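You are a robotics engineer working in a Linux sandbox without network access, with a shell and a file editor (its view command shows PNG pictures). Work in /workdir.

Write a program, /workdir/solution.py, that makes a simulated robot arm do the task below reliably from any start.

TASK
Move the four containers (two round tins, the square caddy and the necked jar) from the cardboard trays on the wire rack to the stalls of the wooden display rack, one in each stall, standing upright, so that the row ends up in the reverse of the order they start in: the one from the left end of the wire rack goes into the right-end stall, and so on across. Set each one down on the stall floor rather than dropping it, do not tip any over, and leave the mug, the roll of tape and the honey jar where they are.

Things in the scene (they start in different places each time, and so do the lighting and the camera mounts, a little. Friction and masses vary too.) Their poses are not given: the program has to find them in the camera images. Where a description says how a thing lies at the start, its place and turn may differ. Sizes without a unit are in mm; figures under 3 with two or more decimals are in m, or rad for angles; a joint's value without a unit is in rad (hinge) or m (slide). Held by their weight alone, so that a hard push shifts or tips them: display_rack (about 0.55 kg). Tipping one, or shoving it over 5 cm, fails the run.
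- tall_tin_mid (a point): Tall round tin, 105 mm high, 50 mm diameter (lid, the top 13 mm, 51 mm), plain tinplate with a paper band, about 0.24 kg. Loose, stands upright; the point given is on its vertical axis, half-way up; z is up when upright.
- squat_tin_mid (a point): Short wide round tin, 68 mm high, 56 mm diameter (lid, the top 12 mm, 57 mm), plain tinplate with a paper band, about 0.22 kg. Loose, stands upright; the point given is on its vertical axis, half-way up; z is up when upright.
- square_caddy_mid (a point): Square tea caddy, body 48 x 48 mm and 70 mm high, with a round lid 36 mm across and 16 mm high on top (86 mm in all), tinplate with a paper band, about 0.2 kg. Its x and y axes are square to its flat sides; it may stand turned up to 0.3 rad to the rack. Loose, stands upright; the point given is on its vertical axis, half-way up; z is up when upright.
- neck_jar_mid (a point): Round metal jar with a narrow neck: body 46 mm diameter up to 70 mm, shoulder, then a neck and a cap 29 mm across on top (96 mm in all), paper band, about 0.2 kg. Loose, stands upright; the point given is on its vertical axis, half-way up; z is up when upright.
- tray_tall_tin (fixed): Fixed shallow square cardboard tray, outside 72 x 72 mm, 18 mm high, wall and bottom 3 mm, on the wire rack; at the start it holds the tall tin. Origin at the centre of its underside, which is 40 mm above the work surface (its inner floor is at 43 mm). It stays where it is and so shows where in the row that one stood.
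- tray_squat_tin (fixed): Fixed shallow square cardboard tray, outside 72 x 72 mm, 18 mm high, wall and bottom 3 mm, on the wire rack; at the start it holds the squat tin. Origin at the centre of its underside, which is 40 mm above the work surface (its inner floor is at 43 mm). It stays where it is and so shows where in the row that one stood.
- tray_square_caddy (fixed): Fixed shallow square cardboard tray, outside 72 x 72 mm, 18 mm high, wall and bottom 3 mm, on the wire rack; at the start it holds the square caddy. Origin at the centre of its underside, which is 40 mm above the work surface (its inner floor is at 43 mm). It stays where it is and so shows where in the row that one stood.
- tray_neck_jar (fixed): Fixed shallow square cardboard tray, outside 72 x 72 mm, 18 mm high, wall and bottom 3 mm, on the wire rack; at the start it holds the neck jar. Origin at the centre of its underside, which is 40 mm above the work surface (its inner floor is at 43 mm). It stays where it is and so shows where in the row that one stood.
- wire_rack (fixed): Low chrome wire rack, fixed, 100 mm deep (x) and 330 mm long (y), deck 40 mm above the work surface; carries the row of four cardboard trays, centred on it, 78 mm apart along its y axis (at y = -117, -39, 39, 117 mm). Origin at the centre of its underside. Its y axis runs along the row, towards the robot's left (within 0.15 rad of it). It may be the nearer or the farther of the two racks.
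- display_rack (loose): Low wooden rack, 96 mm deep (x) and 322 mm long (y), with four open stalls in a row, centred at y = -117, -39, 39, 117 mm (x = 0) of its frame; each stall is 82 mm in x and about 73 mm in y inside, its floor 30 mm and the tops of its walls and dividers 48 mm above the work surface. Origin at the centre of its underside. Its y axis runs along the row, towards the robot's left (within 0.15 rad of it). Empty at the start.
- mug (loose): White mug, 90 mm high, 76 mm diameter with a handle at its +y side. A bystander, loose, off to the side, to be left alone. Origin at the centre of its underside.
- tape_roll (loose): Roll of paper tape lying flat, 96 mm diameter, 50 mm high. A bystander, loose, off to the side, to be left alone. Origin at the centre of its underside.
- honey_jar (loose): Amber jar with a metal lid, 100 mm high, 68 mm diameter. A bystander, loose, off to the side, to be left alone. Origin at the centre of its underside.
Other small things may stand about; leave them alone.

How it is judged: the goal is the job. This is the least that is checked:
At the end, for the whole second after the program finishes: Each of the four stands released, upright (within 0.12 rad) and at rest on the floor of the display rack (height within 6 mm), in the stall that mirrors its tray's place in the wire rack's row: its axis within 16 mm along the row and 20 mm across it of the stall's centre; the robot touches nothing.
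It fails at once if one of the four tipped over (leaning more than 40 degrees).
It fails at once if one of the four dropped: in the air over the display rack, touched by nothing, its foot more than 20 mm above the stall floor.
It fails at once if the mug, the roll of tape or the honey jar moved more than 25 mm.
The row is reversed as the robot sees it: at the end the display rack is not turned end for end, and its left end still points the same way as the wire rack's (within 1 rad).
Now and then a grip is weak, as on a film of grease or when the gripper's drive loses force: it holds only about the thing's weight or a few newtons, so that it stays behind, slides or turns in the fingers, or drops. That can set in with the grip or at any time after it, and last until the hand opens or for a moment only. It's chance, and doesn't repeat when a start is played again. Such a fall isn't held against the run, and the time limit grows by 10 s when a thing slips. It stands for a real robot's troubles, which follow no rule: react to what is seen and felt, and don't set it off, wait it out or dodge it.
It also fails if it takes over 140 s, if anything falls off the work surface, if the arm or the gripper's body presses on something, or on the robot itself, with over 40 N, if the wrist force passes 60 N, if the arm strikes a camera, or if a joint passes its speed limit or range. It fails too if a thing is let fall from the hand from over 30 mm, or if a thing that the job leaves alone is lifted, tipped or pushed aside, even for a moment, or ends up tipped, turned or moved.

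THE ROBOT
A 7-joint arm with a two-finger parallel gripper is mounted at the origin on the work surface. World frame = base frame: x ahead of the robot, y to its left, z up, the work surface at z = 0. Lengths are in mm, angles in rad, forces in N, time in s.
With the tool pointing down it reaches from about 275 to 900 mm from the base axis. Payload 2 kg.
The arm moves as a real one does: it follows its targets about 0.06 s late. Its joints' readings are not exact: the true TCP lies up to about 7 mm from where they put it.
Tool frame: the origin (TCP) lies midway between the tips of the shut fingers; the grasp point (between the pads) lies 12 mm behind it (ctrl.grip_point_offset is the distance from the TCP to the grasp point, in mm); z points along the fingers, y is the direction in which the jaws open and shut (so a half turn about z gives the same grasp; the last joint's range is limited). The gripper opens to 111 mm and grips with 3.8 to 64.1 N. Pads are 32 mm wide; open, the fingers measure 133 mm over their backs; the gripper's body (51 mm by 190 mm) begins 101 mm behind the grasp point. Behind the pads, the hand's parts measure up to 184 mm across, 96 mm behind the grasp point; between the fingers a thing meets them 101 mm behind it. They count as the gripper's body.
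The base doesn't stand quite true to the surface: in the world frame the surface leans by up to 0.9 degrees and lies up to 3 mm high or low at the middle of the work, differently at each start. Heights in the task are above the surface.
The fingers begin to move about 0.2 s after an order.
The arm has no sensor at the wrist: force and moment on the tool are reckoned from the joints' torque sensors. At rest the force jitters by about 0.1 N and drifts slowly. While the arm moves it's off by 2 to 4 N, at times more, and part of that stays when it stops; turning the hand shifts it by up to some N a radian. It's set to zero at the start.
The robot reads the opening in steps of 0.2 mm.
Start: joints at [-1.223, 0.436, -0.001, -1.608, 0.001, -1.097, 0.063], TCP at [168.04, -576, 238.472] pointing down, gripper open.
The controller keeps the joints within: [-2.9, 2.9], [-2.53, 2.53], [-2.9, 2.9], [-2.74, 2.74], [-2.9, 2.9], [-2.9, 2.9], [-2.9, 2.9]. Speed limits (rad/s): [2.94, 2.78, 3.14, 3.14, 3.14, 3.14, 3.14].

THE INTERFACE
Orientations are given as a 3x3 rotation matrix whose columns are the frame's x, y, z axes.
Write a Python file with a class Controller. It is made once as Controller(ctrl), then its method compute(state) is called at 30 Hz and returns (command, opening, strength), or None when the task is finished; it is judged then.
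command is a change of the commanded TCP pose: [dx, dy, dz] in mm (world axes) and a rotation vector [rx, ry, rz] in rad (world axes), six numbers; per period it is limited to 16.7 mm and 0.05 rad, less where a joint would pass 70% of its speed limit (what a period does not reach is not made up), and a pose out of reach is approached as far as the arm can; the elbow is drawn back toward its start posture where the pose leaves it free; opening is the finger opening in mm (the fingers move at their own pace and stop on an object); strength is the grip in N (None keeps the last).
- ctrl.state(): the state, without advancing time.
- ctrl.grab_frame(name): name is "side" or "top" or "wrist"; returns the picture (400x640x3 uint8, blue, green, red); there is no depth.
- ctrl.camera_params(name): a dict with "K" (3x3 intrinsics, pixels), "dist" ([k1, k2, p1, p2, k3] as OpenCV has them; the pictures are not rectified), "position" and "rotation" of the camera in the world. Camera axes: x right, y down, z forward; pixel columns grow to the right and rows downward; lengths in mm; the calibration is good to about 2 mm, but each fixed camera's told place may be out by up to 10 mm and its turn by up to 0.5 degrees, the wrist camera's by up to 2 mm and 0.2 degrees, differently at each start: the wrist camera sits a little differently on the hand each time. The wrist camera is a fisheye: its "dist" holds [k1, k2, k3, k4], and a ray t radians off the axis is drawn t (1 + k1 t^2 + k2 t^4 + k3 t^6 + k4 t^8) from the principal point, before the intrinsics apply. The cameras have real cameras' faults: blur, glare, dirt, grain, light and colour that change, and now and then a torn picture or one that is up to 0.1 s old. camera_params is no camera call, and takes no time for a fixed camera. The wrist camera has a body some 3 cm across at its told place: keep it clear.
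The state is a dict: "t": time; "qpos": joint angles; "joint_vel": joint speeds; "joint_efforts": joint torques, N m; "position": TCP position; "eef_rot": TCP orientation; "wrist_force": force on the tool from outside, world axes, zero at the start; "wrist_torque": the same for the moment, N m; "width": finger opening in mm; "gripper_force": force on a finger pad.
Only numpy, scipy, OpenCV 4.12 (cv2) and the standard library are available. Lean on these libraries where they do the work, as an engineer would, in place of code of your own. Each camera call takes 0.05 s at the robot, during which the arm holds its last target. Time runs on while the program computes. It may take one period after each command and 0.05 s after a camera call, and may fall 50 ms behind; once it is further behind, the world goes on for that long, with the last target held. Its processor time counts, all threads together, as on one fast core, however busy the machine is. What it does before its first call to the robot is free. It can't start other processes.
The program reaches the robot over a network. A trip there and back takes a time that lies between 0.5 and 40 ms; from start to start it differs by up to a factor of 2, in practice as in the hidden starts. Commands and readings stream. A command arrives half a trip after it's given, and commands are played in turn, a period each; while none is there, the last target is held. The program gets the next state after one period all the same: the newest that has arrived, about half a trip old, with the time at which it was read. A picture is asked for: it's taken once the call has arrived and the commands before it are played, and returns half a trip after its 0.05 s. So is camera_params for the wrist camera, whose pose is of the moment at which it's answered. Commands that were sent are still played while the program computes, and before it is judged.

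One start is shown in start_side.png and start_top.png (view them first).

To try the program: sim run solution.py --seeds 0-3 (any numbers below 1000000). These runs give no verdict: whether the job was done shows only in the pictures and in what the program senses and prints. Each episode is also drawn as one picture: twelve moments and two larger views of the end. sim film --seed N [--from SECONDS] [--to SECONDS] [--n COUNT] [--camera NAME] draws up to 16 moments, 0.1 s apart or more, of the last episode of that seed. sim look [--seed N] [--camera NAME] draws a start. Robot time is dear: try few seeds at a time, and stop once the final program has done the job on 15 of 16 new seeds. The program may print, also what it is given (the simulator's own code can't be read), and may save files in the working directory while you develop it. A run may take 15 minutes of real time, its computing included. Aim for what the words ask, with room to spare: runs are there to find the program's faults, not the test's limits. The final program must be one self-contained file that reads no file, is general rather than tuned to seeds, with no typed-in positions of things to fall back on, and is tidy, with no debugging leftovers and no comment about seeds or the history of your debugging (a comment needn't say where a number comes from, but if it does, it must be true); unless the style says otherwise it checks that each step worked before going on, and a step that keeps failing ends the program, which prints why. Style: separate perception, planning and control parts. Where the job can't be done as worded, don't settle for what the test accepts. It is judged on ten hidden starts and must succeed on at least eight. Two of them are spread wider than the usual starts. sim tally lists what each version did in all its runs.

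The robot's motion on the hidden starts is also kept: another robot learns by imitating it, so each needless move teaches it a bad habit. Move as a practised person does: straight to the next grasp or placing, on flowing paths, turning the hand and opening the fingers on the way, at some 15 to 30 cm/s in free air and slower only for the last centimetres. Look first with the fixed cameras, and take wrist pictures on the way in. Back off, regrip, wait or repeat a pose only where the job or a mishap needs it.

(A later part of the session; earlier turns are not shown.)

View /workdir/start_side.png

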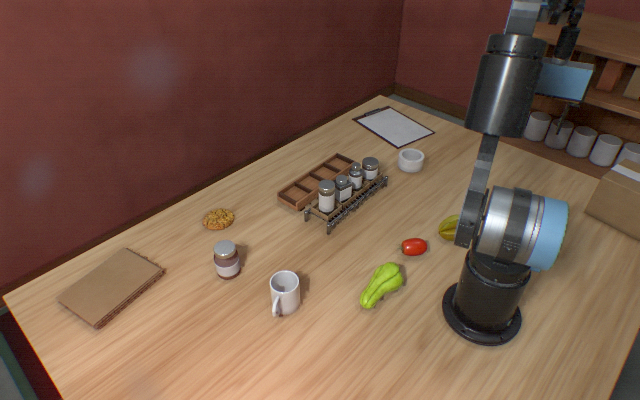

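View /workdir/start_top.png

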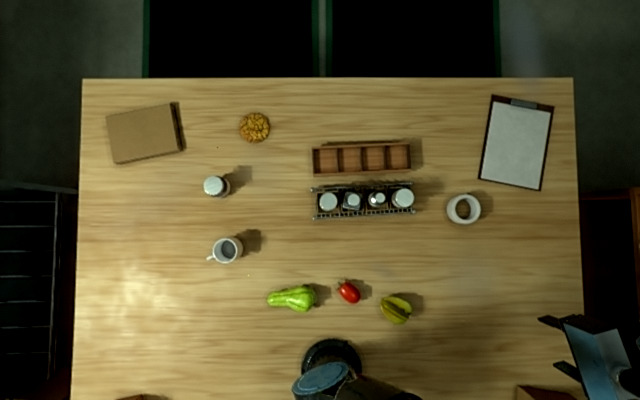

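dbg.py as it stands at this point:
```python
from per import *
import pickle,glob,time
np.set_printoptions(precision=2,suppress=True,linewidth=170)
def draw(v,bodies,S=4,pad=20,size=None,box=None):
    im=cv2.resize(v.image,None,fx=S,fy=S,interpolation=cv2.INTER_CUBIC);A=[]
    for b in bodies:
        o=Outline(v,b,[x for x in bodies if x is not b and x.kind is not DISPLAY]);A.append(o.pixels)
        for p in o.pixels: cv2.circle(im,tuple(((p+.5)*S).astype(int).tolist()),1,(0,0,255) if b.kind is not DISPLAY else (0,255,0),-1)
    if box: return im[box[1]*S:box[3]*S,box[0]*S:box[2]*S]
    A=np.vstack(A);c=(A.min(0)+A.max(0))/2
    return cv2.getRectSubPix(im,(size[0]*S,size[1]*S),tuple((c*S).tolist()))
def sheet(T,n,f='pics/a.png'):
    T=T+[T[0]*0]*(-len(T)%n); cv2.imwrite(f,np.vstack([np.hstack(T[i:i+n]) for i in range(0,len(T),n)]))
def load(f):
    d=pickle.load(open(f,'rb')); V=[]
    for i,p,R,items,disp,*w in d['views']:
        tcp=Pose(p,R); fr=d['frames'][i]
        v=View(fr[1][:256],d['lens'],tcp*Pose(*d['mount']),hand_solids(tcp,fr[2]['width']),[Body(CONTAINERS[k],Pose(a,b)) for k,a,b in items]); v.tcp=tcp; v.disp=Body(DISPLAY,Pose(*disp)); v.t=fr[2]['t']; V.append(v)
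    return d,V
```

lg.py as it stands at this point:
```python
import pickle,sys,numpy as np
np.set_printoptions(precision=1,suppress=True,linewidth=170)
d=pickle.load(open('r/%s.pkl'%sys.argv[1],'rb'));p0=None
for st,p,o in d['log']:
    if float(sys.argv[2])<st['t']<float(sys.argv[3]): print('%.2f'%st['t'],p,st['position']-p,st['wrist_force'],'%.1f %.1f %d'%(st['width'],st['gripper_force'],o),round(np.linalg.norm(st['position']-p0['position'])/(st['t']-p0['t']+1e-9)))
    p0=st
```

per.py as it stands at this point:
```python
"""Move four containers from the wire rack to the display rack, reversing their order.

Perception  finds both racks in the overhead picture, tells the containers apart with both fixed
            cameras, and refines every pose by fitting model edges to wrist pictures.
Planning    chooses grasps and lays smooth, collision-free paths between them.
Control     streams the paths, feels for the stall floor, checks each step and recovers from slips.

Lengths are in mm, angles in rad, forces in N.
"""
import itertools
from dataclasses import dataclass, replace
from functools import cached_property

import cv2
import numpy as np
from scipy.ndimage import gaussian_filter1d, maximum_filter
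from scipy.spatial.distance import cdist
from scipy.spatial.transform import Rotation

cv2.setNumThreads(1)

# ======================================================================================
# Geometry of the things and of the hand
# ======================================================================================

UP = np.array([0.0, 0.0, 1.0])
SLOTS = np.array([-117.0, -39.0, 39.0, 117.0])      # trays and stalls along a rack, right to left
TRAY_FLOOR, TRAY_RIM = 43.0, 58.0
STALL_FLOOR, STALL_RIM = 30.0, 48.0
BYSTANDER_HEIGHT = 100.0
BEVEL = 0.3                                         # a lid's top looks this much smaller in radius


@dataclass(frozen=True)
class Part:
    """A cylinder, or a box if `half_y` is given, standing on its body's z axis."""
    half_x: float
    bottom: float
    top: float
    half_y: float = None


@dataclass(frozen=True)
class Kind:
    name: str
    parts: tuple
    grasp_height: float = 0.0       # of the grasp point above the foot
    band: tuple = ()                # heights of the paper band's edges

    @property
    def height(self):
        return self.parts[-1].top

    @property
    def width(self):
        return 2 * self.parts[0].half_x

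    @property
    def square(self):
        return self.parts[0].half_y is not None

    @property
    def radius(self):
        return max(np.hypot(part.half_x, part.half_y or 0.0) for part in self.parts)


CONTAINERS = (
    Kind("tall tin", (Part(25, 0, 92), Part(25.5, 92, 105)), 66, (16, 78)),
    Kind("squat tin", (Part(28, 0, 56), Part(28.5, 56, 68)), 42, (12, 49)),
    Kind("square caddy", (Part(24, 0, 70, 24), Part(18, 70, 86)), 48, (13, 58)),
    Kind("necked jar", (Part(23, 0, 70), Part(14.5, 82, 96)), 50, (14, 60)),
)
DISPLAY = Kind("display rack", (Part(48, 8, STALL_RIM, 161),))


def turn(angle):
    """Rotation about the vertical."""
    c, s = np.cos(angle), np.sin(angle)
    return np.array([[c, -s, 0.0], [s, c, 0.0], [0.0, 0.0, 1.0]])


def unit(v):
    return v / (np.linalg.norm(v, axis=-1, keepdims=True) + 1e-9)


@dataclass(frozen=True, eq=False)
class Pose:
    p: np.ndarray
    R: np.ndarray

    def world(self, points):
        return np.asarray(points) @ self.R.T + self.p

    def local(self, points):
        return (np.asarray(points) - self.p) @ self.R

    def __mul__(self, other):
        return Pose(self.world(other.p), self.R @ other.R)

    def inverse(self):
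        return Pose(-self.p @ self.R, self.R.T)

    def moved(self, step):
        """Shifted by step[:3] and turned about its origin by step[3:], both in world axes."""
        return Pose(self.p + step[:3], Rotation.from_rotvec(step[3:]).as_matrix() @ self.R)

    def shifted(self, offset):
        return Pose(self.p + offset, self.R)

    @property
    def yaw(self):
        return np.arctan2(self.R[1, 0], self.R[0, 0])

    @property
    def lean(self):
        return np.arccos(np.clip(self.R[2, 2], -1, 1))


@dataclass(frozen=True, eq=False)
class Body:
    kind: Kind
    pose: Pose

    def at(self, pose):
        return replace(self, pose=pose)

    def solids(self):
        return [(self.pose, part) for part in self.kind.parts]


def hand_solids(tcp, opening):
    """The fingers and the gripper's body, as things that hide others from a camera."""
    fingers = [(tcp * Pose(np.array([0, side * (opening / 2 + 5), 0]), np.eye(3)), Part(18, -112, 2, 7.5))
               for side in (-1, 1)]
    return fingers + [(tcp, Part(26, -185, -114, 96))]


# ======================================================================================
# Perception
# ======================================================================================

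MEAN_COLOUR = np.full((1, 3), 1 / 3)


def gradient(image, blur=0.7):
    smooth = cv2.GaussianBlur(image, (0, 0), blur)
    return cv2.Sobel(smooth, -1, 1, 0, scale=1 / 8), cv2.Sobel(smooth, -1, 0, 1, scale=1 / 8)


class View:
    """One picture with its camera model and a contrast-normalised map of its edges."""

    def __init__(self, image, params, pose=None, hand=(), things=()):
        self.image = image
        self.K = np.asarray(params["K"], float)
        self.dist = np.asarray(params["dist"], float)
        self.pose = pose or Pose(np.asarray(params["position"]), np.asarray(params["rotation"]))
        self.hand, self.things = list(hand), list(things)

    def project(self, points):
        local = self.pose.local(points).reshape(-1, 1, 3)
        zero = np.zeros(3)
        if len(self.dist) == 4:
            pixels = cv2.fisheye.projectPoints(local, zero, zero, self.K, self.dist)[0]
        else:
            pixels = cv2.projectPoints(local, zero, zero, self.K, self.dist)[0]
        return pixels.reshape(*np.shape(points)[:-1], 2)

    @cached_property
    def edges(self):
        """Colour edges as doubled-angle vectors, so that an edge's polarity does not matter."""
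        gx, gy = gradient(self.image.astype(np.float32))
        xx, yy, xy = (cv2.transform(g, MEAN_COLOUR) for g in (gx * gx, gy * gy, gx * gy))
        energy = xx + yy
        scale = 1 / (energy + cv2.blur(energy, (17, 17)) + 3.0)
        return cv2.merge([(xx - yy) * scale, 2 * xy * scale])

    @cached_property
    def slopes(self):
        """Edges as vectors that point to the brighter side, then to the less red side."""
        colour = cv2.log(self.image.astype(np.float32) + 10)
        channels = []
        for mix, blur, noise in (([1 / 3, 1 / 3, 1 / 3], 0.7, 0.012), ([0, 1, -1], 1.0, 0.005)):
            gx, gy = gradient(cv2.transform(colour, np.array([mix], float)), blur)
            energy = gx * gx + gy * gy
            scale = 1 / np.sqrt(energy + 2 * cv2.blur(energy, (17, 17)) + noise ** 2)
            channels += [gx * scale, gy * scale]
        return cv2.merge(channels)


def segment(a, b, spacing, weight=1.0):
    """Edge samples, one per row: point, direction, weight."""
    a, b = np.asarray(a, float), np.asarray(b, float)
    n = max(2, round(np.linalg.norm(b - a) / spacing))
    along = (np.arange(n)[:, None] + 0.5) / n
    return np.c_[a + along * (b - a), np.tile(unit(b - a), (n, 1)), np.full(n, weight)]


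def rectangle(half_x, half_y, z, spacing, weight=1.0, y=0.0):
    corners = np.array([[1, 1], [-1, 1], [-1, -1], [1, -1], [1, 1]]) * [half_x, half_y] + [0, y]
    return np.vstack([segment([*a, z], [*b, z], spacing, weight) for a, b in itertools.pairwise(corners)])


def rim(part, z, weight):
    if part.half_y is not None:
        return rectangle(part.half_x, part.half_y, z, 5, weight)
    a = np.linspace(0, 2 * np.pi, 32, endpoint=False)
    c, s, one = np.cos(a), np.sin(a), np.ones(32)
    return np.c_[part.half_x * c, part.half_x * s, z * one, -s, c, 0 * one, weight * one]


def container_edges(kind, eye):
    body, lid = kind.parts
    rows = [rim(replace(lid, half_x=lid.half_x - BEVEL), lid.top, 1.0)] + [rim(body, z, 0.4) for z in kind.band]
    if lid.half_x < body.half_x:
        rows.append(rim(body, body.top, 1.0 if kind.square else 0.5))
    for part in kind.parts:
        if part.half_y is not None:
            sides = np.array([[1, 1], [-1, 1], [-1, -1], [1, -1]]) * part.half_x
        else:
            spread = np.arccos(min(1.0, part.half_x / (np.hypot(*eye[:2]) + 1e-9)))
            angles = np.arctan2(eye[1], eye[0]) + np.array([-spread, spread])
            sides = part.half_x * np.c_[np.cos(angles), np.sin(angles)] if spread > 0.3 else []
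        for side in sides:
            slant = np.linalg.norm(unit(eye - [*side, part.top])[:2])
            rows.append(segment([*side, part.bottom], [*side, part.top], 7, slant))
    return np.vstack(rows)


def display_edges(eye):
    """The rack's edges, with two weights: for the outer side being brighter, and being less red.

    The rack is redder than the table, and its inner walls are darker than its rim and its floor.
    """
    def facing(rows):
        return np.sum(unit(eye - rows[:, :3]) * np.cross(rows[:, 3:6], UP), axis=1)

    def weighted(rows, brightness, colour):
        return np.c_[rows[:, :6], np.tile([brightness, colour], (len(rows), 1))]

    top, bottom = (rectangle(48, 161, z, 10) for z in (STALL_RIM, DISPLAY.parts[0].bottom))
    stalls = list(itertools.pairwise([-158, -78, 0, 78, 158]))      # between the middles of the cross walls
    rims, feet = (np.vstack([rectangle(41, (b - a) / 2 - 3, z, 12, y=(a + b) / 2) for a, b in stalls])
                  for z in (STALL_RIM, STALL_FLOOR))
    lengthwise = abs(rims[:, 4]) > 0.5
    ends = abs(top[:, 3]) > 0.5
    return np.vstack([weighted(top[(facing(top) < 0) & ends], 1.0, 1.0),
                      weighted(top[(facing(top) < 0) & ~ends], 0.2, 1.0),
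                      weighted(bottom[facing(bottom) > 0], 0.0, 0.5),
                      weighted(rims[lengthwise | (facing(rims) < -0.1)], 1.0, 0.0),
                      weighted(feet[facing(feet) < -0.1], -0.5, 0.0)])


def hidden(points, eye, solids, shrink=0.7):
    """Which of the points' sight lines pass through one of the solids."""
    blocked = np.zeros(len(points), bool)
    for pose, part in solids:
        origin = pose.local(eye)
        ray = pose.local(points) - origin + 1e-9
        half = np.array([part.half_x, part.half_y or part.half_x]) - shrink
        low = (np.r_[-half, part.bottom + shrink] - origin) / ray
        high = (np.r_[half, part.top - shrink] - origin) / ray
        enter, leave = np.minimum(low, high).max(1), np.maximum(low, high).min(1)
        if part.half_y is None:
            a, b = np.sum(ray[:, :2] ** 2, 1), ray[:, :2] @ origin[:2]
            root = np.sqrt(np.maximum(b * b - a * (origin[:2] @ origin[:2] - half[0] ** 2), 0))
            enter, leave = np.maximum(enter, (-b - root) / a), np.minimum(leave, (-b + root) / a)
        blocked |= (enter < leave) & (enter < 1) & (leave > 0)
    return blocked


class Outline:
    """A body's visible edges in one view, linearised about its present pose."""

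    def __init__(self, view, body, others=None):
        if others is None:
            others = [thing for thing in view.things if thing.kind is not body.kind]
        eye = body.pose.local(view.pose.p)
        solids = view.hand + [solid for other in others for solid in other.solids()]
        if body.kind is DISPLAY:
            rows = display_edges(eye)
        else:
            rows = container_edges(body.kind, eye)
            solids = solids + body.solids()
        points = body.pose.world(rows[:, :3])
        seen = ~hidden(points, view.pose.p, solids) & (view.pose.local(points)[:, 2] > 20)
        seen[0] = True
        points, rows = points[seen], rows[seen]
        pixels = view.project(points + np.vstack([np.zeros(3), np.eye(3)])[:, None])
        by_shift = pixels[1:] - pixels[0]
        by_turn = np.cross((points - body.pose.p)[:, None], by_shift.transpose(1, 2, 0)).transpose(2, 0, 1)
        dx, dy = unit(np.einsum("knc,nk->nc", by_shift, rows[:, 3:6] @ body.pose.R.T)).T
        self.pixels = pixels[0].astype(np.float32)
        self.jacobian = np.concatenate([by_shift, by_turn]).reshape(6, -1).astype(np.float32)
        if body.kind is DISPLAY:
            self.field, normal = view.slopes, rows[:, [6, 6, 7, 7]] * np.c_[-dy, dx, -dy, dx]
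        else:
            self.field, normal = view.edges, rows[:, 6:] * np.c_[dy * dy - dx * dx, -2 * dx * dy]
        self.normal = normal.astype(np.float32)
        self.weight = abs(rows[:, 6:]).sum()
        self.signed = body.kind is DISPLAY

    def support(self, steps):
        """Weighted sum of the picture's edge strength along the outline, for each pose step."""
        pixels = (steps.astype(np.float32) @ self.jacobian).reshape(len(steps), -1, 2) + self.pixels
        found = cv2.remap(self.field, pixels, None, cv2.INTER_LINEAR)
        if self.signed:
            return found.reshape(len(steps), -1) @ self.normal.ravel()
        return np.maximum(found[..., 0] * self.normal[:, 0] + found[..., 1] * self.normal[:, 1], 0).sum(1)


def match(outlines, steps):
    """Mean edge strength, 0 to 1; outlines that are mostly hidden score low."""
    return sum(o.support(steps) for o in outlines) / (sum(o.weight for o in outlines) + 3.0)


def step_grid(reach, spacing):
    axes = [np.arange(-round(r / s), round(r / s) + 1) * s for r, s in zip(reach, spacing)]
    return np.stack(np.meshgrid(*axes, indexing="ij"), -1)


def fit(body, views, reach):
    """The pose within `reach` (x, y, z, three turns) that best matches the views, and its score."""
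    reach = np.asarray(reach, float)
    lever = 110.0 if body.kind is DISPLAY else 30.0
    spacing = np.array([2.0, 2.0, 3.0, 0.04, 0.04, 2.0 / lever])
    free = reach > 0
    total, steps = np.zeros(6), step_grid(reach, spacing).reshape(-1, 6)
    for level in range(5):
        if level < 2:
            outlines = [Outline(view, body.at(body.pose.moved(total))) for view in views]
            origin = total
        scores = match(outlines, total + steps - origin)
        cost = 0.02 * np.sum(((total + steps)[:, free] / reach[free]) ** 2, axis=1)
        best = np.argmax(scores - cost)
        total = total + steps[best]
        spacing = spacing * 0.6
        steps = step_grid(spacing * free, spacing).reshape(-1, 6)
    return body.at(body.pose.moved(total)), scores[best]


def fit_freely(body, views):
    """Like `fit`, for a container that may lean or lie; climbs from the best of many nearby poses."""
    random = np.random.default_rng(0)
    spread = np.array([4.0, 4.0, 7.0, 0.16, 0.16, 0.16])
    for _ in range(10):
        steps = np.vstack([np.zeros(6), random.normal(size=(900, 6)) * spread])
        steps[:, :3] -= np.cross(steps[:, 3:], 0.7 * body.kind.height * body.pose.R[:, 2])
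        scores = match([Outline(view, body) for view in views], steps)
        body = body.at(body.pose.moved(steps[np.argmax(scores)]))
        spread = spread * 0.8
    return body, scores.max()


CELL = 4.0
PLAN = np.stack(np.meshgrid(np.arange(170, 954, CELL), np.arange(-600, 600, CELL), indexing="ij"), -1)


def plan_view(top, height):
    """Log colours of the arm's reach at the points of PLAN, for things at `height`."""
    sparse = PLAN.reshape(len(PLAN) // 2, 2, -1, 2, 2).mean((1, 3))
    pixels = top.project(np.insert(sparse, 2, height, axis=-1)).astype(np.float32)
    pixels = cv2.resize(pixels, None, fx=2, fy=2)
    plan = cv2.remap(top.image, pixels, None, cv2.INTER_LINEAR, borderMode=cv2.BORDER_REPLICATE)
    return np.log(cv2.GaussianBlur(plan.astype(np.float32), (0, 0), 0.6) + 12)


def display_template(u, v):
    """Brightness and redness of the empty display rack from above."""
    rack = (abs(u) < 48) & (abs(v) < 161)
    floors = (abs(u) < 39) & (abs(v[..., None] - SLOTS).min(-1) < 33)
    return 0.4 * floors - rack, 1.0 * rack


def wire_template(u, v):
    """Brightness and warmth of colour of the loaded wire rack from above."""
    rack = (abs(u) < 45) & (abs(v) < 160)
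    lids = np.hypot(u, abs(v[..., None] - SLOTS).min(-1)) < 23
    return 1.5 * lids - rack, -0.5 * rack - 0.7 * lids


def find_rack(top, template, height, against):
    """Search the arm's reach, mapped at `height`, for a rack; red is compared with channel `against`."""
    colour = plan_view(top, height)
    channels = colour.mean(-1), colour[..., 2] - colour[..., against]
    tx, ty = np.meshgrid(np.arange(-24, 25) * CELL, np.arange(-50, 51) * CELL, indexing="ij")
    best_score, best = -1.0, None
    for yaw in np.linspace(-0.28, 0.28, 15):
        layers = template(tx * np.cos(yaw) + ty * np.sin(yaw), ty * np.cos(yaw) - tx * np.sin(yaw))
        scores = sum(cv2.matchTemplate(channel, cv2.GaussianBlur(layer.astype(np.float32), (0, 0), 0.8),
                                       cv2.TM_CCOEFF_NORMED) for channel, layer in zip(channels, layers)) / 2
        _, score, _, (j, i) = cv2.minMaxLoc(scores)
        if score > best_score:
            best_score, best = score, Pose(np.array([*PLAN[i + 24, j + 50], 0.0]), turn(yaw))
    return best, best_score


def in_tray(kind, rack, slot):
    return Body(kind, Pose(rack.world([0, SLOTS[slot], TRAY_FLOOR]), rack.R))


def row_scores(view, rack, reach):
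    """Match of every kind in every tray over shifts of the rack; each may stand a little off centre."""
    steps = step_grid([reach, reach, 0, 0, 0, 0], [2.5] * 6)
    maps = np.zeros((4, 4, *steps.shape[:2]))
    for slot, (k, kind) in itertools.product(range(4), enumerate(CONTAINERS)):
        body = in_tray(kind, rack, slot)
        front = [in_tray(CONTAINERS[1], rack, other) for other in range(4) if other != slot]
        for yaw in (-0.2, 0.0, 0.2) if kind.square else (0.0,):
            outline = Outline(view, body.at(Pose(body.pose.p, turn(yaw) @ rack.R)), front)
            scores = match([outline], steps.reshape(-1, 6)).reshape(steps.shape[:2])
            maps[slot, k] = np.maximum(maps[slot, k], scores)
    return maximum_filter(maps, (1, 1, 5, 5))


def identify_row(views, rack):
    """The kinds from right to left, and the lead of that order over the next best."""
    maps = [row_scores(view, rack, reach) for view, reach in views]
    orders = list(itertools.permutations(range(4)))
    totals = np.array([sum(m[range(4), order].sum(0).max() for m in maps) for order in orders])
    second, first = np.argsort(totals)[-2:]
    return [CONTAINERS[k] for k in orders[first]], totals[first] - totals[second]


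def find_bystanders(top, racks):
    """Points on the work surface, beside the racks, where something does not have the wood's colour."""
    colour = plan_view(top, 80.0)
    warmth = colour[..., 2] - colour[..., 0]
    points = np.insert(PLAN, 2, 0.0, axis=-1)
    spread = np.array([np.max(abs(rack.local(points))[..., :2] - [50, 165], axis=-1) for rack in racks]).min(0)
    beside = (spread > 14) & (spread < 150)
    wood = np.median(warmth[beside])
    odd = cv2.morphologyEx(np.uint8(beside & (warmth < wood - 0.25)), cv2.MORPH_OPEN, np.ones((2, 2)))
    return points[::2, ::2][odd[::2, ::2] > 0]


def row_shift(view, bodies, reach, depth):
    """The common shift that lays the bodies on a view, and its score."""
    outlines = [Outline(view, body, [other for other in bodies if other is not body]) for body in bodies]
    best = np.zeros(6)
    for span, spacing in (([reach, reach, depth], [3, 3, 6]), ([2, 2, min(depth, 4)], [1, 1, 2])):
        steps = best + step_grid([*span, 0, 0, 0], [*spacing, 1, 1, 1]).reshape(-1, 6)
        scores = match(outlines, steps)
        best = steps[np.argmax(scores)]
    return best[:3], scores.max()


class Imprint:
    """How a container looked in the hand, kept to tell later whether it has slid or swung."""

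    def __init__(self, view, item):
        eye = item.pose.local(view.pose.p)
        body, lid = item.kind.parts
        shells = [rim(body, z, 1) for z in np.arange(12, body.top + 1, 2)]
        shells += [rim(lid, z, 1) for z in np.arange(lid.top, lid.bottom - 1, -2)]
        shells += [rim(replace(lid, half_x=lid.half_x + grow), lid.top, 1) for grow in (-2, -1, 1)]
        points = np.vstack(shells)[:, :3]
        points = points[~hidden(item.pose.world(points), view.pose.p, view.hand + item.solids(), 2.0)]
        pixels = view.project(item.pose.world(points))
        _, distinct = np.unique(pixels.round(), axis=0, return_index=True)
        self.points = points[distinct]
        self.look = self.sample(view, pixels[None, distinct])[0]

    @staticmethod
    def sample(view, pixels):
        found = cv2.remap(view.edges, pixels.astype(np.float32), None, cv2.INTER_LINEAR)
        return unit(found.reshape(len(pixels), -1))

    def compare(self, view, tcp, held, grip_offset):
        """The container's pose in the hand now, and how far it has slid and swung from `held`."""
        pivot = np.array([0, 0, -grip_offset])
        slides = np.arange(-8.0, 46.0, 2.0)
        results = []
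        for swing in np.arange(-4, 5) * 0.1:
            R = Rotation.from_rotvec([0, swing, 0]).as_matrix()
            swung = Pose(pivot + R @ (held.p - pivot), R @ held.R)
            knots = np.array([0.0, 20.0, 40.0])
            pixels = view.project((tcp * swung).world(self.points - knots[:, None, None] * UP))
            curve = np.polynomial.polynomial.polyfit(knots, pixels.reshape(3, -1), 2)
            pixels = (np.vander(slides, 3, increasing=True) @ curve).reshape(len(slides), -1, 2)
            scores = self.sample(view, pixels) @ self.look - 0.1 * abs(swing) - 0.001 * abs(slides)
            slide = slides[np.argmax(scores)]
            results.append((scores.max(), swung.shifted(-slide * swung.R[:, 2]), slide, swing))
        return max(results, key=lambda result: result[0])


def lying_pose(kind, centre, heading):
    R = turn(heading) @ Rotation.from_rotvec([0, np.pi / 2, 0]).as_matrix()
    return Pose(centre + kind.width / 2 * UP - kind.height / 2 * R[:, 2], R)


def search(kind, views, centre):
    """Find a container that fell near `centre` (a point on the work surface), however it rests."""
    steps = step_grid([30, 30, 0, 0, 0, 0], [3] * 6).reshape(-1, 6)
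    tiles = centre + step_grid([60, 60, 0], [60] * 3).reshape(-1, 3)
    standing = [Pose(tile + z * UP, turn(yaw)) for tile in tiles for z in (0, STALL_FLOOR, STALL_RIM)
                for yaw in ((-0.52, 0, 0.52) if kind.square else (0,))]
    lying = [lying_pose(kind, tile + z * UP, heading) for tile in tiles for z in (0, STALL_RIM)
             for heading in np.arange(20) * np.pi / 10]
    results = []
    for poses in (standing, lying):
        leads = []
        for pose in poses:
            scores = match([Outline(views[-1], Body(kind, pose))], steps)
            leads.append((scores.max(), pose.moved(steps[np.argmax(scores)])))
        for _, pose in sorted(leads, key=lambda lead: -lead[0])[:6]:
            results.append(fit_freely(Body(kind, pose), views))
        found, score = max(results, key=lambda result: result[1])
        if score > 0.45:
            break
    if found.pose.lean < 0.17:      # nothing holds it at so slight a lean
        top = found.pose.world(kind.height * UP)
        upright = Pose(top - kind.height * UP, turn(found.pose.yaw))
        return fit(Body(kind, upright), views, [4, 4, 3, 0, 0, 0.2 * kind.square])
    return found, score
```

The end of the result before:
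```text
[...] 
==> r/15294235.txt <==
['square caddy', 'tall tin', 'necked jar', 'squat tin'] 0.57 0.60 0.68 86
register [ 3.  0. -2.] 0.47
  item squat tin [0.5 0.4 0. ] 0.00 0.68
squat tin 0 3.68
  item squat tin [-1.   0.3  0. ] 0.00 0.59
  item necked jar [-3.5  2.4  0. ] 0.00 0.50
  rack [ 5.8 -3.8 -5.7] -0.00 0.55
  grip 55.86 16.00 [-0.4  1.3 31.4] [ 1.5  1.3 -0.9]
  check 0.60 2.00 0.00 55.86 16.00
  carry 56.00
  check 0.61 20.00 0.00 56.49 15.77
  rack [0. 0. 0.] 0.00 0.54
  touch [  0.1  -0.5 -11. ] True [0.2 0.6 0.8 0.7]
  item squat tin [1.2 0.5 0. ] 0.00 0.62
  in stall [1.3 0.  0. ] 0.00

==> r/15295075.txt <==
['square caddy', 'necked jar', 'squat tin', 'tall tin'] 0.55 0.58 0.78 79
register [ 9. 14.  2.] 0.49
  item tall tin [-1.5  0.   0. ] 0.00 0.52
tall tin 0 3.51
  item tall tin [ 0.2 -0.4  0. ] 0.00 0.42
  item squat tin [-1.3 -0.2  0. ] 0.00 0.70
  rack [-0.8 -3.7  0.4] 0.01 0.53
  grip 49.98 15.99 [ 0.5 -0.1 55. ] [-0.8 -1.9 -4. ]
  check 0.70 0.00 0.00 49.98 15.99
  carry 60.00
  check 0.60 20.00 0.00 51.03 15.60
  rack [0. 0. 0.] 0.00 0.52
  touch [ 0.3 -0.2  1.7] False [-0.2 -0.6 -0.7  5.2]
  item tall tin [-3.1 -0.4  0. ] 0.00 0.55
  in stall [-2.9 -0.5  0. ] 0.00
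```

```bash
cd /workdir; cat > v8.py <<'E'
from dbg import *
import sys
T=[]
for f in sys.argv[1:]:
    d,V=load('r/%s.pkl'%f)
    for v in V[-2:]: T.append(cv2.resize(v.image[50:250,200:440],None,fx=2,fy=2,interpolation=cv2.INTER_CUBIC))
sheet(T,4)
E
python3 v8.py 15272485 15273411 15294235 15272312; python3 lg.py 15294235 6.9 9.6
```

View /workdir/pics/a.png

```text
6.92 [ 611.3 -241.1  115.4] [-6.2 26.7  1.5] [-0.7  1.2 -0.7] 56.5 15.8 0 277
6.95 [ 613.5 -248.   115.3] [-6.7 24.6  1.6] [-0.2  0.9 -2.1] 56.5 15.8 0 277
6.98 [ 615.8 -254.2  115. ] [-7.2 22.   1.9] [-0.8  0.3 -2.2] 56.5 15.8 0 268
7.02 [ 618.1 -259.4  114.4] [-7.6 18.8  2.5] [-1.2  0.4 -0.1] 56.5 15.8 0 258
7.05 [ 620.4 -263.8  113.3] [-8.  15.5  3.4] [-0.4  0.7 -0.7] 56.5 15.8 0 240
7.08 [ 622.6 -267.4  111.4] [-8.1 12.1  5. ] [-0.1  0.1 -0.7] 56.5 15.8 0 219
7.12 [ 624.5 -270.1  108.8] [-7.7  8.6  7.2] [-1.  -0.2 -1.3] 56.5 15.8 0 195
7.15 [ 625.9 -271.9  105.6] [-6.8  5.3  9.5] [-0.9 -1.6 -0.4] 56.5 15.8 0 171
7.18 [ 627.  -273.   102.1] [-5.4  2.3 11.6] [-0.5 -0.8  0.5] 56.5 15.8 0 150
7.22 [ 627.7 -273.8   98.8] [-3.9  0.  12.7] [-0.7 -1.8  0.7] 56.5 15.8 0 131
7.25 [ 628.3 -274.4   95.7] [-2.9 -1.1 12.9] [ 0.2 -1.5  0.7] 56.5 15.8 0 116
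7.28 [ 629.3 -275.3   90.7] [-2.7 -0.9 14.1] [-0.4 -1.3 -0. ] 56.5 15.8 0 120
7.32 [ 629.  -275.    88.6] [-1.6 -1.1 12.1] [-1.7 -0.6 -0.4] 56.5 15.8 0 125
7.43 [ 628.8 -274.8   86.5] [-0.  -0.4  2.2] [-0.8  0.1 -2.1] 56.5 15.8 0 104
7.47 [ 628.6 -274.6   84.7] [-0.2 -0.1  2.9] [-1.1 -0.5 -0. ] 56.5 15.8 0 37
7.50 [ 628.5 -274.5   83. ] [0.  0.2 4. ] [-1.4 -0.4  0.4] 56.5 15.8 0 23
7.53 [ 628.4 -274.5   81.6] [0.6 0.5 4.8] [-1.5 -0.4  1.2] 56.5 15.8 0 26
7.57 [ 628.4 -274.4   80.5] [1.2 0.8 5.2] [-1.1  0.2  1. ] 56.5 15.8 0 29
7.60 [ 628.4 -274.4   79.5] [1.4 1.  5.3] [-0.7  0.2  1.3] 56.5 15.8 0 29
7.63 [ 628.3 -274.4   78.7] [1.4 1.  5.1] [-0.6  0.7  1.1] 56.5 15.8 0 30
7.67 [ 628.3 -274.4   78.2] [1.2 0.9 4.5] [-1.1  0.7  0.6] 56.5 15.8 0 35
7.70 [ 628.3 -274.4   77.7] [1.  0.6 3.8] [-1.1  0.6  0.7] 56.5 15.8 0 36
7.73 [ 628.3 -274.4   77.2] [0.7 0.4 3.2] [-1.6  0.6 -0.3] 56.5 15.8 0 36
7.77 [ 628.3 -274.4   76.7] [0.5 0.2 2.7] [-1.   0.4 -0.6] 56.5 15.8 0 30
7.80 [ 628.3 -274.4   76.2] [0.3 0.  2.4] [-1.2  0.5  0. ] 56.5 15.8 0 26
7.83 [ 628.3 -274.4   75.7] [ 0.3 -0.1  2.2] [-0.6  0.3  0.3] 56.5 15.8 0 20
7.87 [ 628.3 -274.4   75.2] [ 0.2 -0.2  2.1] [-0.3 -0.3  0.3] 56.5 15.8 0 17
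7.90 [ 628.3 -274.4   74.7] [ 0.2 -0.3  2.1] [-0.4  0.5  0.4] 56.5 15.8 0 15
7.93 [ 628.3 -274.4   74.2] [ 0.2 -0.4  2.2] [-0.6  0.3  0.1] 56.5 15.8 0 14
7.97 [ 628.3 -274.4   73.7] [ 0.3 -0.5  2.2] [-1.   0.6 -0.2] 56.5 15.8 0 14
8.00 [ 628.3 -274.4   73.2] [ 0.3 -0.5  2.3] [-1.   0.5 -0.1] 56.5 15.8 0 14
8.03 [ 628.3 -274.4   72.7] [ 0.2 -0.5  2.3] [-1.2  0.3 -0.2] 56.5 15.8 0 15
8.07 [ 628.3 -274.4   72.2] [ 0.2 -0.5  2.2] [-0.9  0.2  0. ] 56.5 15.8 0 15
8.10 [ 628.3 -274.4   71.7] [ 0.2 -0.5  2.2] [-0.6  0.2  0.1] 56.5 15.8 0 15
8.13 [ 628.3 -274.4   71.2] [ 0.2 -0.5  2.2] [-0.3  0.2  0.5] 56.5 15.8 0 16
8.17 [ 628.3 -274.4   70.7] [ 0.2 -0.5  2.2] [-0.5 -0.1  0.7] 56.5 15.8 0 16
8.20 [ 628.3 -274.4   70.2] [ 0.2 -0.5  2.1] [-0.2 -0.1  1. ] 56.5 15.8 0 17
8.23 [ 628.3 -274.4   69.7] [ 0.1 -0.4  2.1] [-0.3 -0.   1. ] 56.5 15.8 0 17
8.27 [ 628.3 -274.4   69.2] [ 0.1 -0.4  2. ] [-0.5  0.3  1.5] 56.5 15.8 0 16
8.30 [ 628.3 -274.4   68.7] [ 0.1 -0.4  2. ] [-0.4  0.3  1.3] 56.5 15.8 0 16
8.33 [ 628.3 -274.4   68.2] [ 0.1 -0.4  2. ] [-0.  -0.1  0.6] 56.5 15.8 0 16
8.37 [ 628.3 -274.4   67.7] [ 0.1 -0.4  2. ] [-0.2  0.   0.9] 56.5 15.8 0 15
8.40 [ 628.3 -274.4   67.2] [ 0.1 -0.4  1.9] [-0.3 -0.2  0.7] 56.5 15.8 0 16
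8.43 [ 628.3 -274.4   66.7] [ 0.1 -0.4  1.9] [-0.6 -0.5  0.6] 56.5 15.8 0 15
8.47 [ 628.3 -274.4   66.2] [ 0.1 -0.4  2. ] [-0.1 -0.3  0.5] 56.5 15.8 0 14
8.50 [ 628.3 -274.4   65.7] [ 0.1 -0.4  2. ] [-0.2 -0.3  0.7] 56.5 15.8 0 15
8.53 [ 628.3 -274.4   65.2] [ 0.1 -0.5  1.9] [-0.2 -0.4  0.7] 56.5 15.8 0 16
8.57 [ 628.3 -274.4   64.7] [ 0.1 -0.5  2. ] [-0.1 -0.3  0.5] 56.5 15.8 0 14
8.60 [ 628.3 -274.4   64.2] [ 0.1 -0.5  2. ] [-0.   0.1  0.8] 56.5 15.8 0 15
8.63 [ 628.3 -274.4   63.7] [ 0.1 -0.4  1.9] [-0.2  0.   0.5] 56.5 15.8 0 15
8.67 [ 628.3 -274.4   63.2] [ 0.1 -0.4  1.9] [-0.5  0.   0.6] 56.5 15.8 0 15
8.70 [ 628.3 -274.4   62.7] [ 0.1 -0.4  1.9] [-0.9  0.1  0.1] 56.5 15.8 0 15
8.73 [ 628.3 -274.4   62.2] [ 0.1 -0.4  1.9] [-0.5  0.4  0.2] 56.5 15.8 0 15
8.77 [ 628.3 -274.4   61.7] [ 0.1 -0.4  1.9] [-0.5 -0.   0.6] 56.5 15.8 0 15
8.80 [ 628.3 -274.4   61.2] [ 0.1 -0.4  1.9] [-0.  -0.   0.8] 56.5 15.8 0 15
8.83 [ 628.3 -274.4   62.7] [ 0.1 -0.5  0. ] [-0.5  0.2  0.7] 56.5 15.8 0 14
8.87 [ 628.3 -274.4   62.7] [ 0.1 -0.5 -0.4] [-1.9  0.9  8.3] 56.5 15.8 86 13
8.90 [ 628.3 -274.4   62.7] [ 0.  -0.6 -0.6] [-2.2  1.2 12.9] 56.5 15.7 86 7
8.93 [ 628.3 -274.4   62.7] [-0.  -0.8 -0.5] [-1.4  0.9  8.3] 56.5 15.8 86 4
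8.97 [ 628.3 -274.4   62.7] [ 0.  -0.7 -0.5] [-0.9  0.8  6.8] 56.5 15.8 86 2
9.00 [ 628.3 -274.4   62.7] [ 0.  -0.7 -0.5] [-0.8  0.6  7.1] 56.5 15.8 86 2
9.03 [ 628.3 -274.4   62.7] [ 0.  -0.6 -0.5] [-0.9  0.5  6.8] 56.5 15.8 86 2
9.07 [ 628.3 -274.4   62.7] [ 0.  -0.6 -0.5] [-0.7  0.3  6.3] 56.5 15.8 86 1
9.10 [ 628.3 -274.4   62.7] [-0.  -0.5 -0.5] [-0.3 -0.1  3.5] 56.9 0.9 86 2
9.13 [ 628.3 -274.4   62.7] [-0.1 -0.4 -0.5] [-0.4  0.1  3. ] 61.1 0.0 86 4
9.17 [ 628.3 -274.4   63.1] [-0.2 -0.3 -0.9] [ 0.  -0.   3.1] 68.2 0.0 86 3
9.28 [ 628.3 -274.4   63.9] [-0.3 -0.3 -1.6] [ 0.1 -0.1  3.1] 84.0 0.0 86 2
9.31 [ 628.3 -274.4   65.1] [-0.3 -0.3 -2.9] [ 0.1 -0.2  2.8] 85.0 0.0 86 1
9.34 [ 628.3 -274.4   67.1] [-0.4 -0.2 -4.6] [-0.1 -0.1  2.4] 85.5 0.0 86 5
9.38 [ 628.3 -274.4   69.8] [-0.5 -0.2 -6.9] [-0.4  0.1  1.9] 85.7 0.0 86 13
9.41 [ 628.3 -274.4   73.2] [-0.6 -0.1 -9.6] [-0.4 -0.5  1.6] 85.9 0.0 86 25
9.44 [ 628.3 -274.4   77.5] [ -0.8  -0.  -12.5] [-0.2 -0.2  0.9] 85.9 0.0 86 42
9.47 [ 628.3 -274.4   82.5] [ -1.    0.  -15.3] [-0.3 -0.2 -1. ] 85.9 0.0 86 64
9.51 [ 628.3 -274.4   88.2] [ -1.1   0.1 -18. ] [-0. -1. -0.] 85.9 0.0 86 91
9.54 [ 628.3 -274.4   94.5] [ -1.1   0.  -20.3] [ 0.5  0.3 -1. ] 85.9 0.0 86 118
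9.57 [ 628.3 -274.4  100.9] [ -1.1   0.  -21.9] [-0.5  0.1 -2.1] 86.1 0.0 86 147
```

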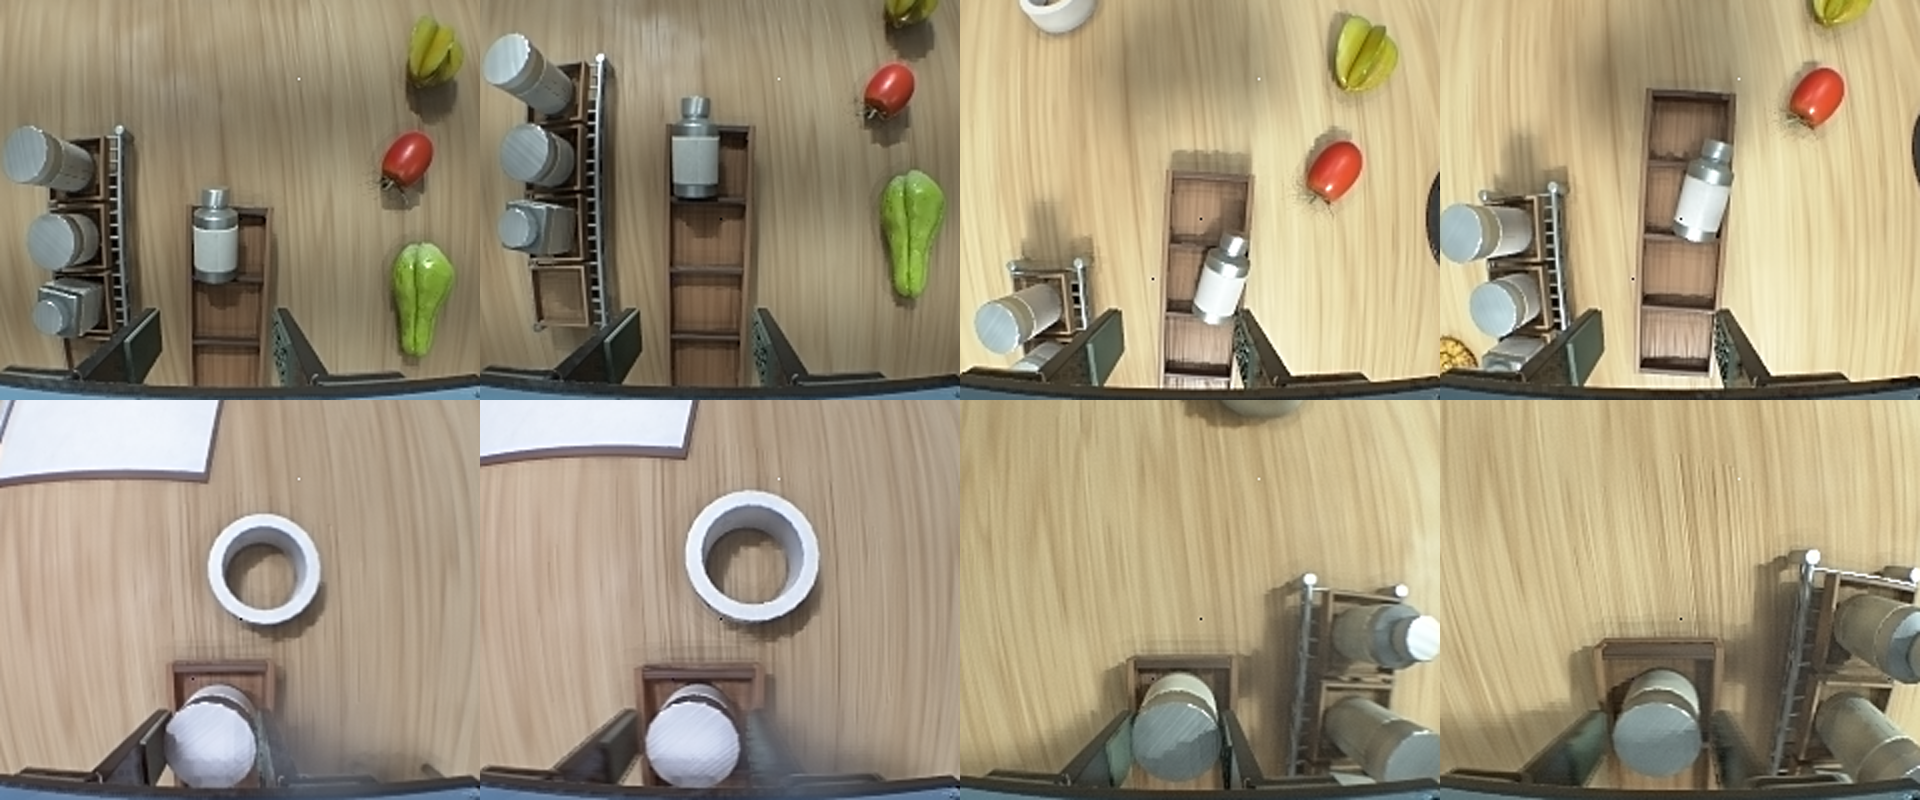

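```bash
cd /workdir; python3 lg.py 15272312 6.9 8.3; python3 - <<'E'
s=open('per.py').read()
s=s.replace('''def container_edges(kind, eye):
''','''def container_edges(kind, eye, lying):
''').replace('''    if lid.half_x < body.half_x:
''','''    if lying:
        rows.append(rim(body, 0, 1.0))
    if lid.half_x < body.half_x:
''').replace("container_edges(body.kind, eye)","container_edges(body.kind, eye, body.pose.lean > 0.7)")
s=s.replace("for z in (0, STALL_RIM)\n","for z in (0, STALL_RIM - 5)\n")
s=s.replace('''    random = np.random.default_rng(0)
''','''    ray = unit(body.pose.world(body.kind.height / 2 * UP) - views[-1].pose.p)
    steps = step_grid([3, 3, 24, 0, 0, 0], [3] * 6).reshape(-1, 6)
    steps[:, :2] += steps[:, 2:3] * ray[:2] / ray[2]
    body = body.at(body.pose.moved(steps[np.argmax(match([Outline(view, body) for view in views], steps))]))
    random = np.random.default_rng(0)
''')
open('per.py','w').write(s)
E
cat > v9.py <<'E'
from dbg import *
import sys
T=[]
for f in sys.argv[1:]:
    f,n=f.split(':');n=int(n)
    d,V=load('r/%s.pkl'%f); V=V[n:n+2]; it=V[0].things[3]
    c=np.r_[it.pose.world(it.kind.height/2*UP)[:2],d['views'][n][5][2]]
    t=time.process_time();b,q=search(it.kind,V,c); print(b.pose.p-c,b.pose.R[:,2],q,time.process_time()-t)
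    for v in V: T.append(draw(v,[b],4,size=(100,100)))
sheet(T,4)
E
python3 v9.py 15272485:3 15273411:3 15281235:3
```

View /workdir/pics/a.png

```text
6.98 [627.2 -29.2  92.2] [-0.3 -1.   1.1] [-0.1  0.1 -1.9] 56.3 16.0 0 111
7.02 [627.  -28.6  90.9] [-0.5 -1.3  0.9] [-1.5 -0.2 -0.4] 56.3 16.0 0 49
7.05 [626.8 -28.2  89.5] [-0.5 -0.2  1.4] [-0.5 -0.7  0.9] 56.3 16.0 0 55
7.08 [626.6 -27.8  88.1] [-0.3  3.3  1.8] [-0.  -0.8 -0.3] 56.3 16.0 0 119
7.12 [626.5 -27.5  86.5] [-0.3  7.6  2.4] [-0.9  0.3 -2. ] 56.3 16.0 0 141
7.15 [626.4 -27.3  84.9] [-0.1 10.5  3.4] [-0.8  0.2  0. ] 56.3 16.0 0 96
7.18 [626.4 -27.1  83.4] [ 0.2 10.8  4.6] [-3.   0.5 -1.3] 56.3 16.0 0 16
7.22 [626.3 -27.1  82. ] [0.8 7.6 5.7] [-0.9  2.  -2.1] 56.3 16.0 0 95
7.25 [626.3 -27.1  80.8] [1.2 1.6 6.1] [ 1.3 -0.  -1. ] 56.3 16.0 0 182
7.28 [626.3 -27.   79.8] [ 1.4 -5.   5.9] [-0.6 -2.8 -0.6] 56.3 16.0 0 199
7.32 [626.3 -27.   78.9] [ 1.1 -9.2  5.2] [-0.2 -1.9 -0.3] 56.3 16.0 0 134
7.35 [626.3 -27.   78.4] [  0.6 -10.    4. ] [ 0.9 -2.5 -1. ] 56.3 16.0 0 58
7.38 [626.3 -27.   77.9] [-0.  -8.6  3. ] [-0.2 -2.9 -0.2] 56.3 16.0 0 65
7.42 [626.3 -27.   77.4] [-0.5 -5.7  2.2] [-0.6 -3.5 -0.4] 56.3 16.0 0 96
7.45 [626.3 -27.   76.9] [-0.6 -2.2  1.7] [-0.9 -2.1 -1.8] 56.3 16.0 0 111
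7.48 [626.3 -27.   76.4] [-0.5  1.2  1.6] [-0.  -1.8 -1.5] 56.3 16.0 0 102
7.52 [626.3 -27.   75.9] [-0.3  3.5  1.7] [-0.5 -2.2 -2.5] 56.3 16.0 0 71
7.55 [626.3 -27.   75.4] [-0.1  4.9  1.9] [-0.7 -2.5 -0.9] 56.3 16.0 0 43
7.58 [626.3 -27.   74.9] [0.2 5.6 2.2] [-0.6 -2.7 -1.5] 56.3 16.0 0 23
7.62 [626.3 -27.   76.9] [0.4 5.6 0. ] [-1.6 -2.5  4.6] 56.3 16.0 0 8
7.65 [626.3 -27.   76.9] [ 0.4  5.3 -0.1] [-2.  -0.8 12.9] 56.3 16.0 86 8
7.68 [626.3 -27.   76.9] [ 0.4  5.1 -0.1] [-1.4 -0.5  9.4] 56.3 16.0 86 8
7.72 [626.3 -27.   76.9] [ 0.6  4.5 -0. ] [-0.5 -1.1  2.1] 56.3 16.0 86 17
7.75 [626.3 -27.   76.9] [0.5 3.9 0. ] [-0.5 -1.9  0.7] 56.3 16.0 86 18
7.78 [626.3 -27.   76.9] [0.4 3.3 0. ] [ 0.1 -2.1  0.8] 56.3 16.0 86 18
7.82 [626.3 -27.   76.9] [0.2 2.9 0. ] [ 0.4 -1.7 -0.4] 56.3 16.0 86 14
7.85 [626.3 -27.   76.9] [-0.   2.5  0.1] [ 0.8 -1.1 -1.7] 56.3 16.0 86 15
7.88 [626.3 -27.   76.9] [-0.2  2.   0.1] [ 0.2 -0.9 -1.2] 56.7 0.3 86 15
7.92 [626.3 -27.   76.9] [-0.3  1.6  0.2] [ 0.4 -0.8 -0.2] 61.1 0.0 86 14
7.95 [626.3 -27.1  77.3] [-0.3  1.2 -0.2] [-0.1 -0.5 -0.2] 68.0 0.0 86 13
8.06 [626.3 -27.3  78. ] [ 0.1  0.3 -0.6] [-0.4 -0.3  0. ] 84.0 0.0 86 11
8.09 [626.3 -27.5  79.3] [ 0.1  0.4 -1.8] [-0.  -0.4 -0.1] 85.0 0.0 86 5
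8.12 [626.2 -27.9  81.2] [ 0.   0.7 -3.6] [ 0.1 -0.7 -0.1] 85.5 0.0 86 4
8.16 [626.2 -28.4  83.8] [-0.1  1.1 -6. ] [ 0.6 -0.7 -0.4] 85.7 0.0 86 10
8.19 [626.1 -29.1  87.2] [-0.3  1.6 -8.8] [ 0.7 -0.5 -1. ] 85.9 0.0 86 22
8.22 [626.  -30.   91.4] [ -0.6   2.1 -11.7] [ 0.5 -1.4 -1.6] 85.9 0.0 86 40
8.26 [625.9 -31.   96.3] [ -0.7   2.7 -14.6] [ 0.2 -1.9 -1.2] 85.9 0.0 86 62
8.29 [625.8 -32.1 101.9] [ -0.9   3.2 -17.3] [ 0.9 -2.4 -2. ] 85.9 0.0 86 88
Traceback (most recent call last):
  File "/workdir/v9.py", line 8, in <module>
    t=time.process_time();b,q=search(it.kind,V,c); print(b.pose.p-c,b.pose.R[:,2],q,time.process_time()-t)
                              ~~~~~~^^^^^^^^^^^^^
  File "/workdir/per.py", line 513, in search
    results.append(fit_freely(Body(kind, pose), views))
                   ~~~~~~~~~~^^^^^^^^^^^^^^^^^^^^^^^^^
  File "/workdir/per.py", line 348, in fit_freely
    steps[:, :2] += steps[:, 2:3] * ray[:2] / ray[2]
numpy._core._exceptions._UFuncOutputCastingError: Cannot cast ufunc 'add' output from dtype('float64') to dtype('int64') with casting rule 'same_kind'
```

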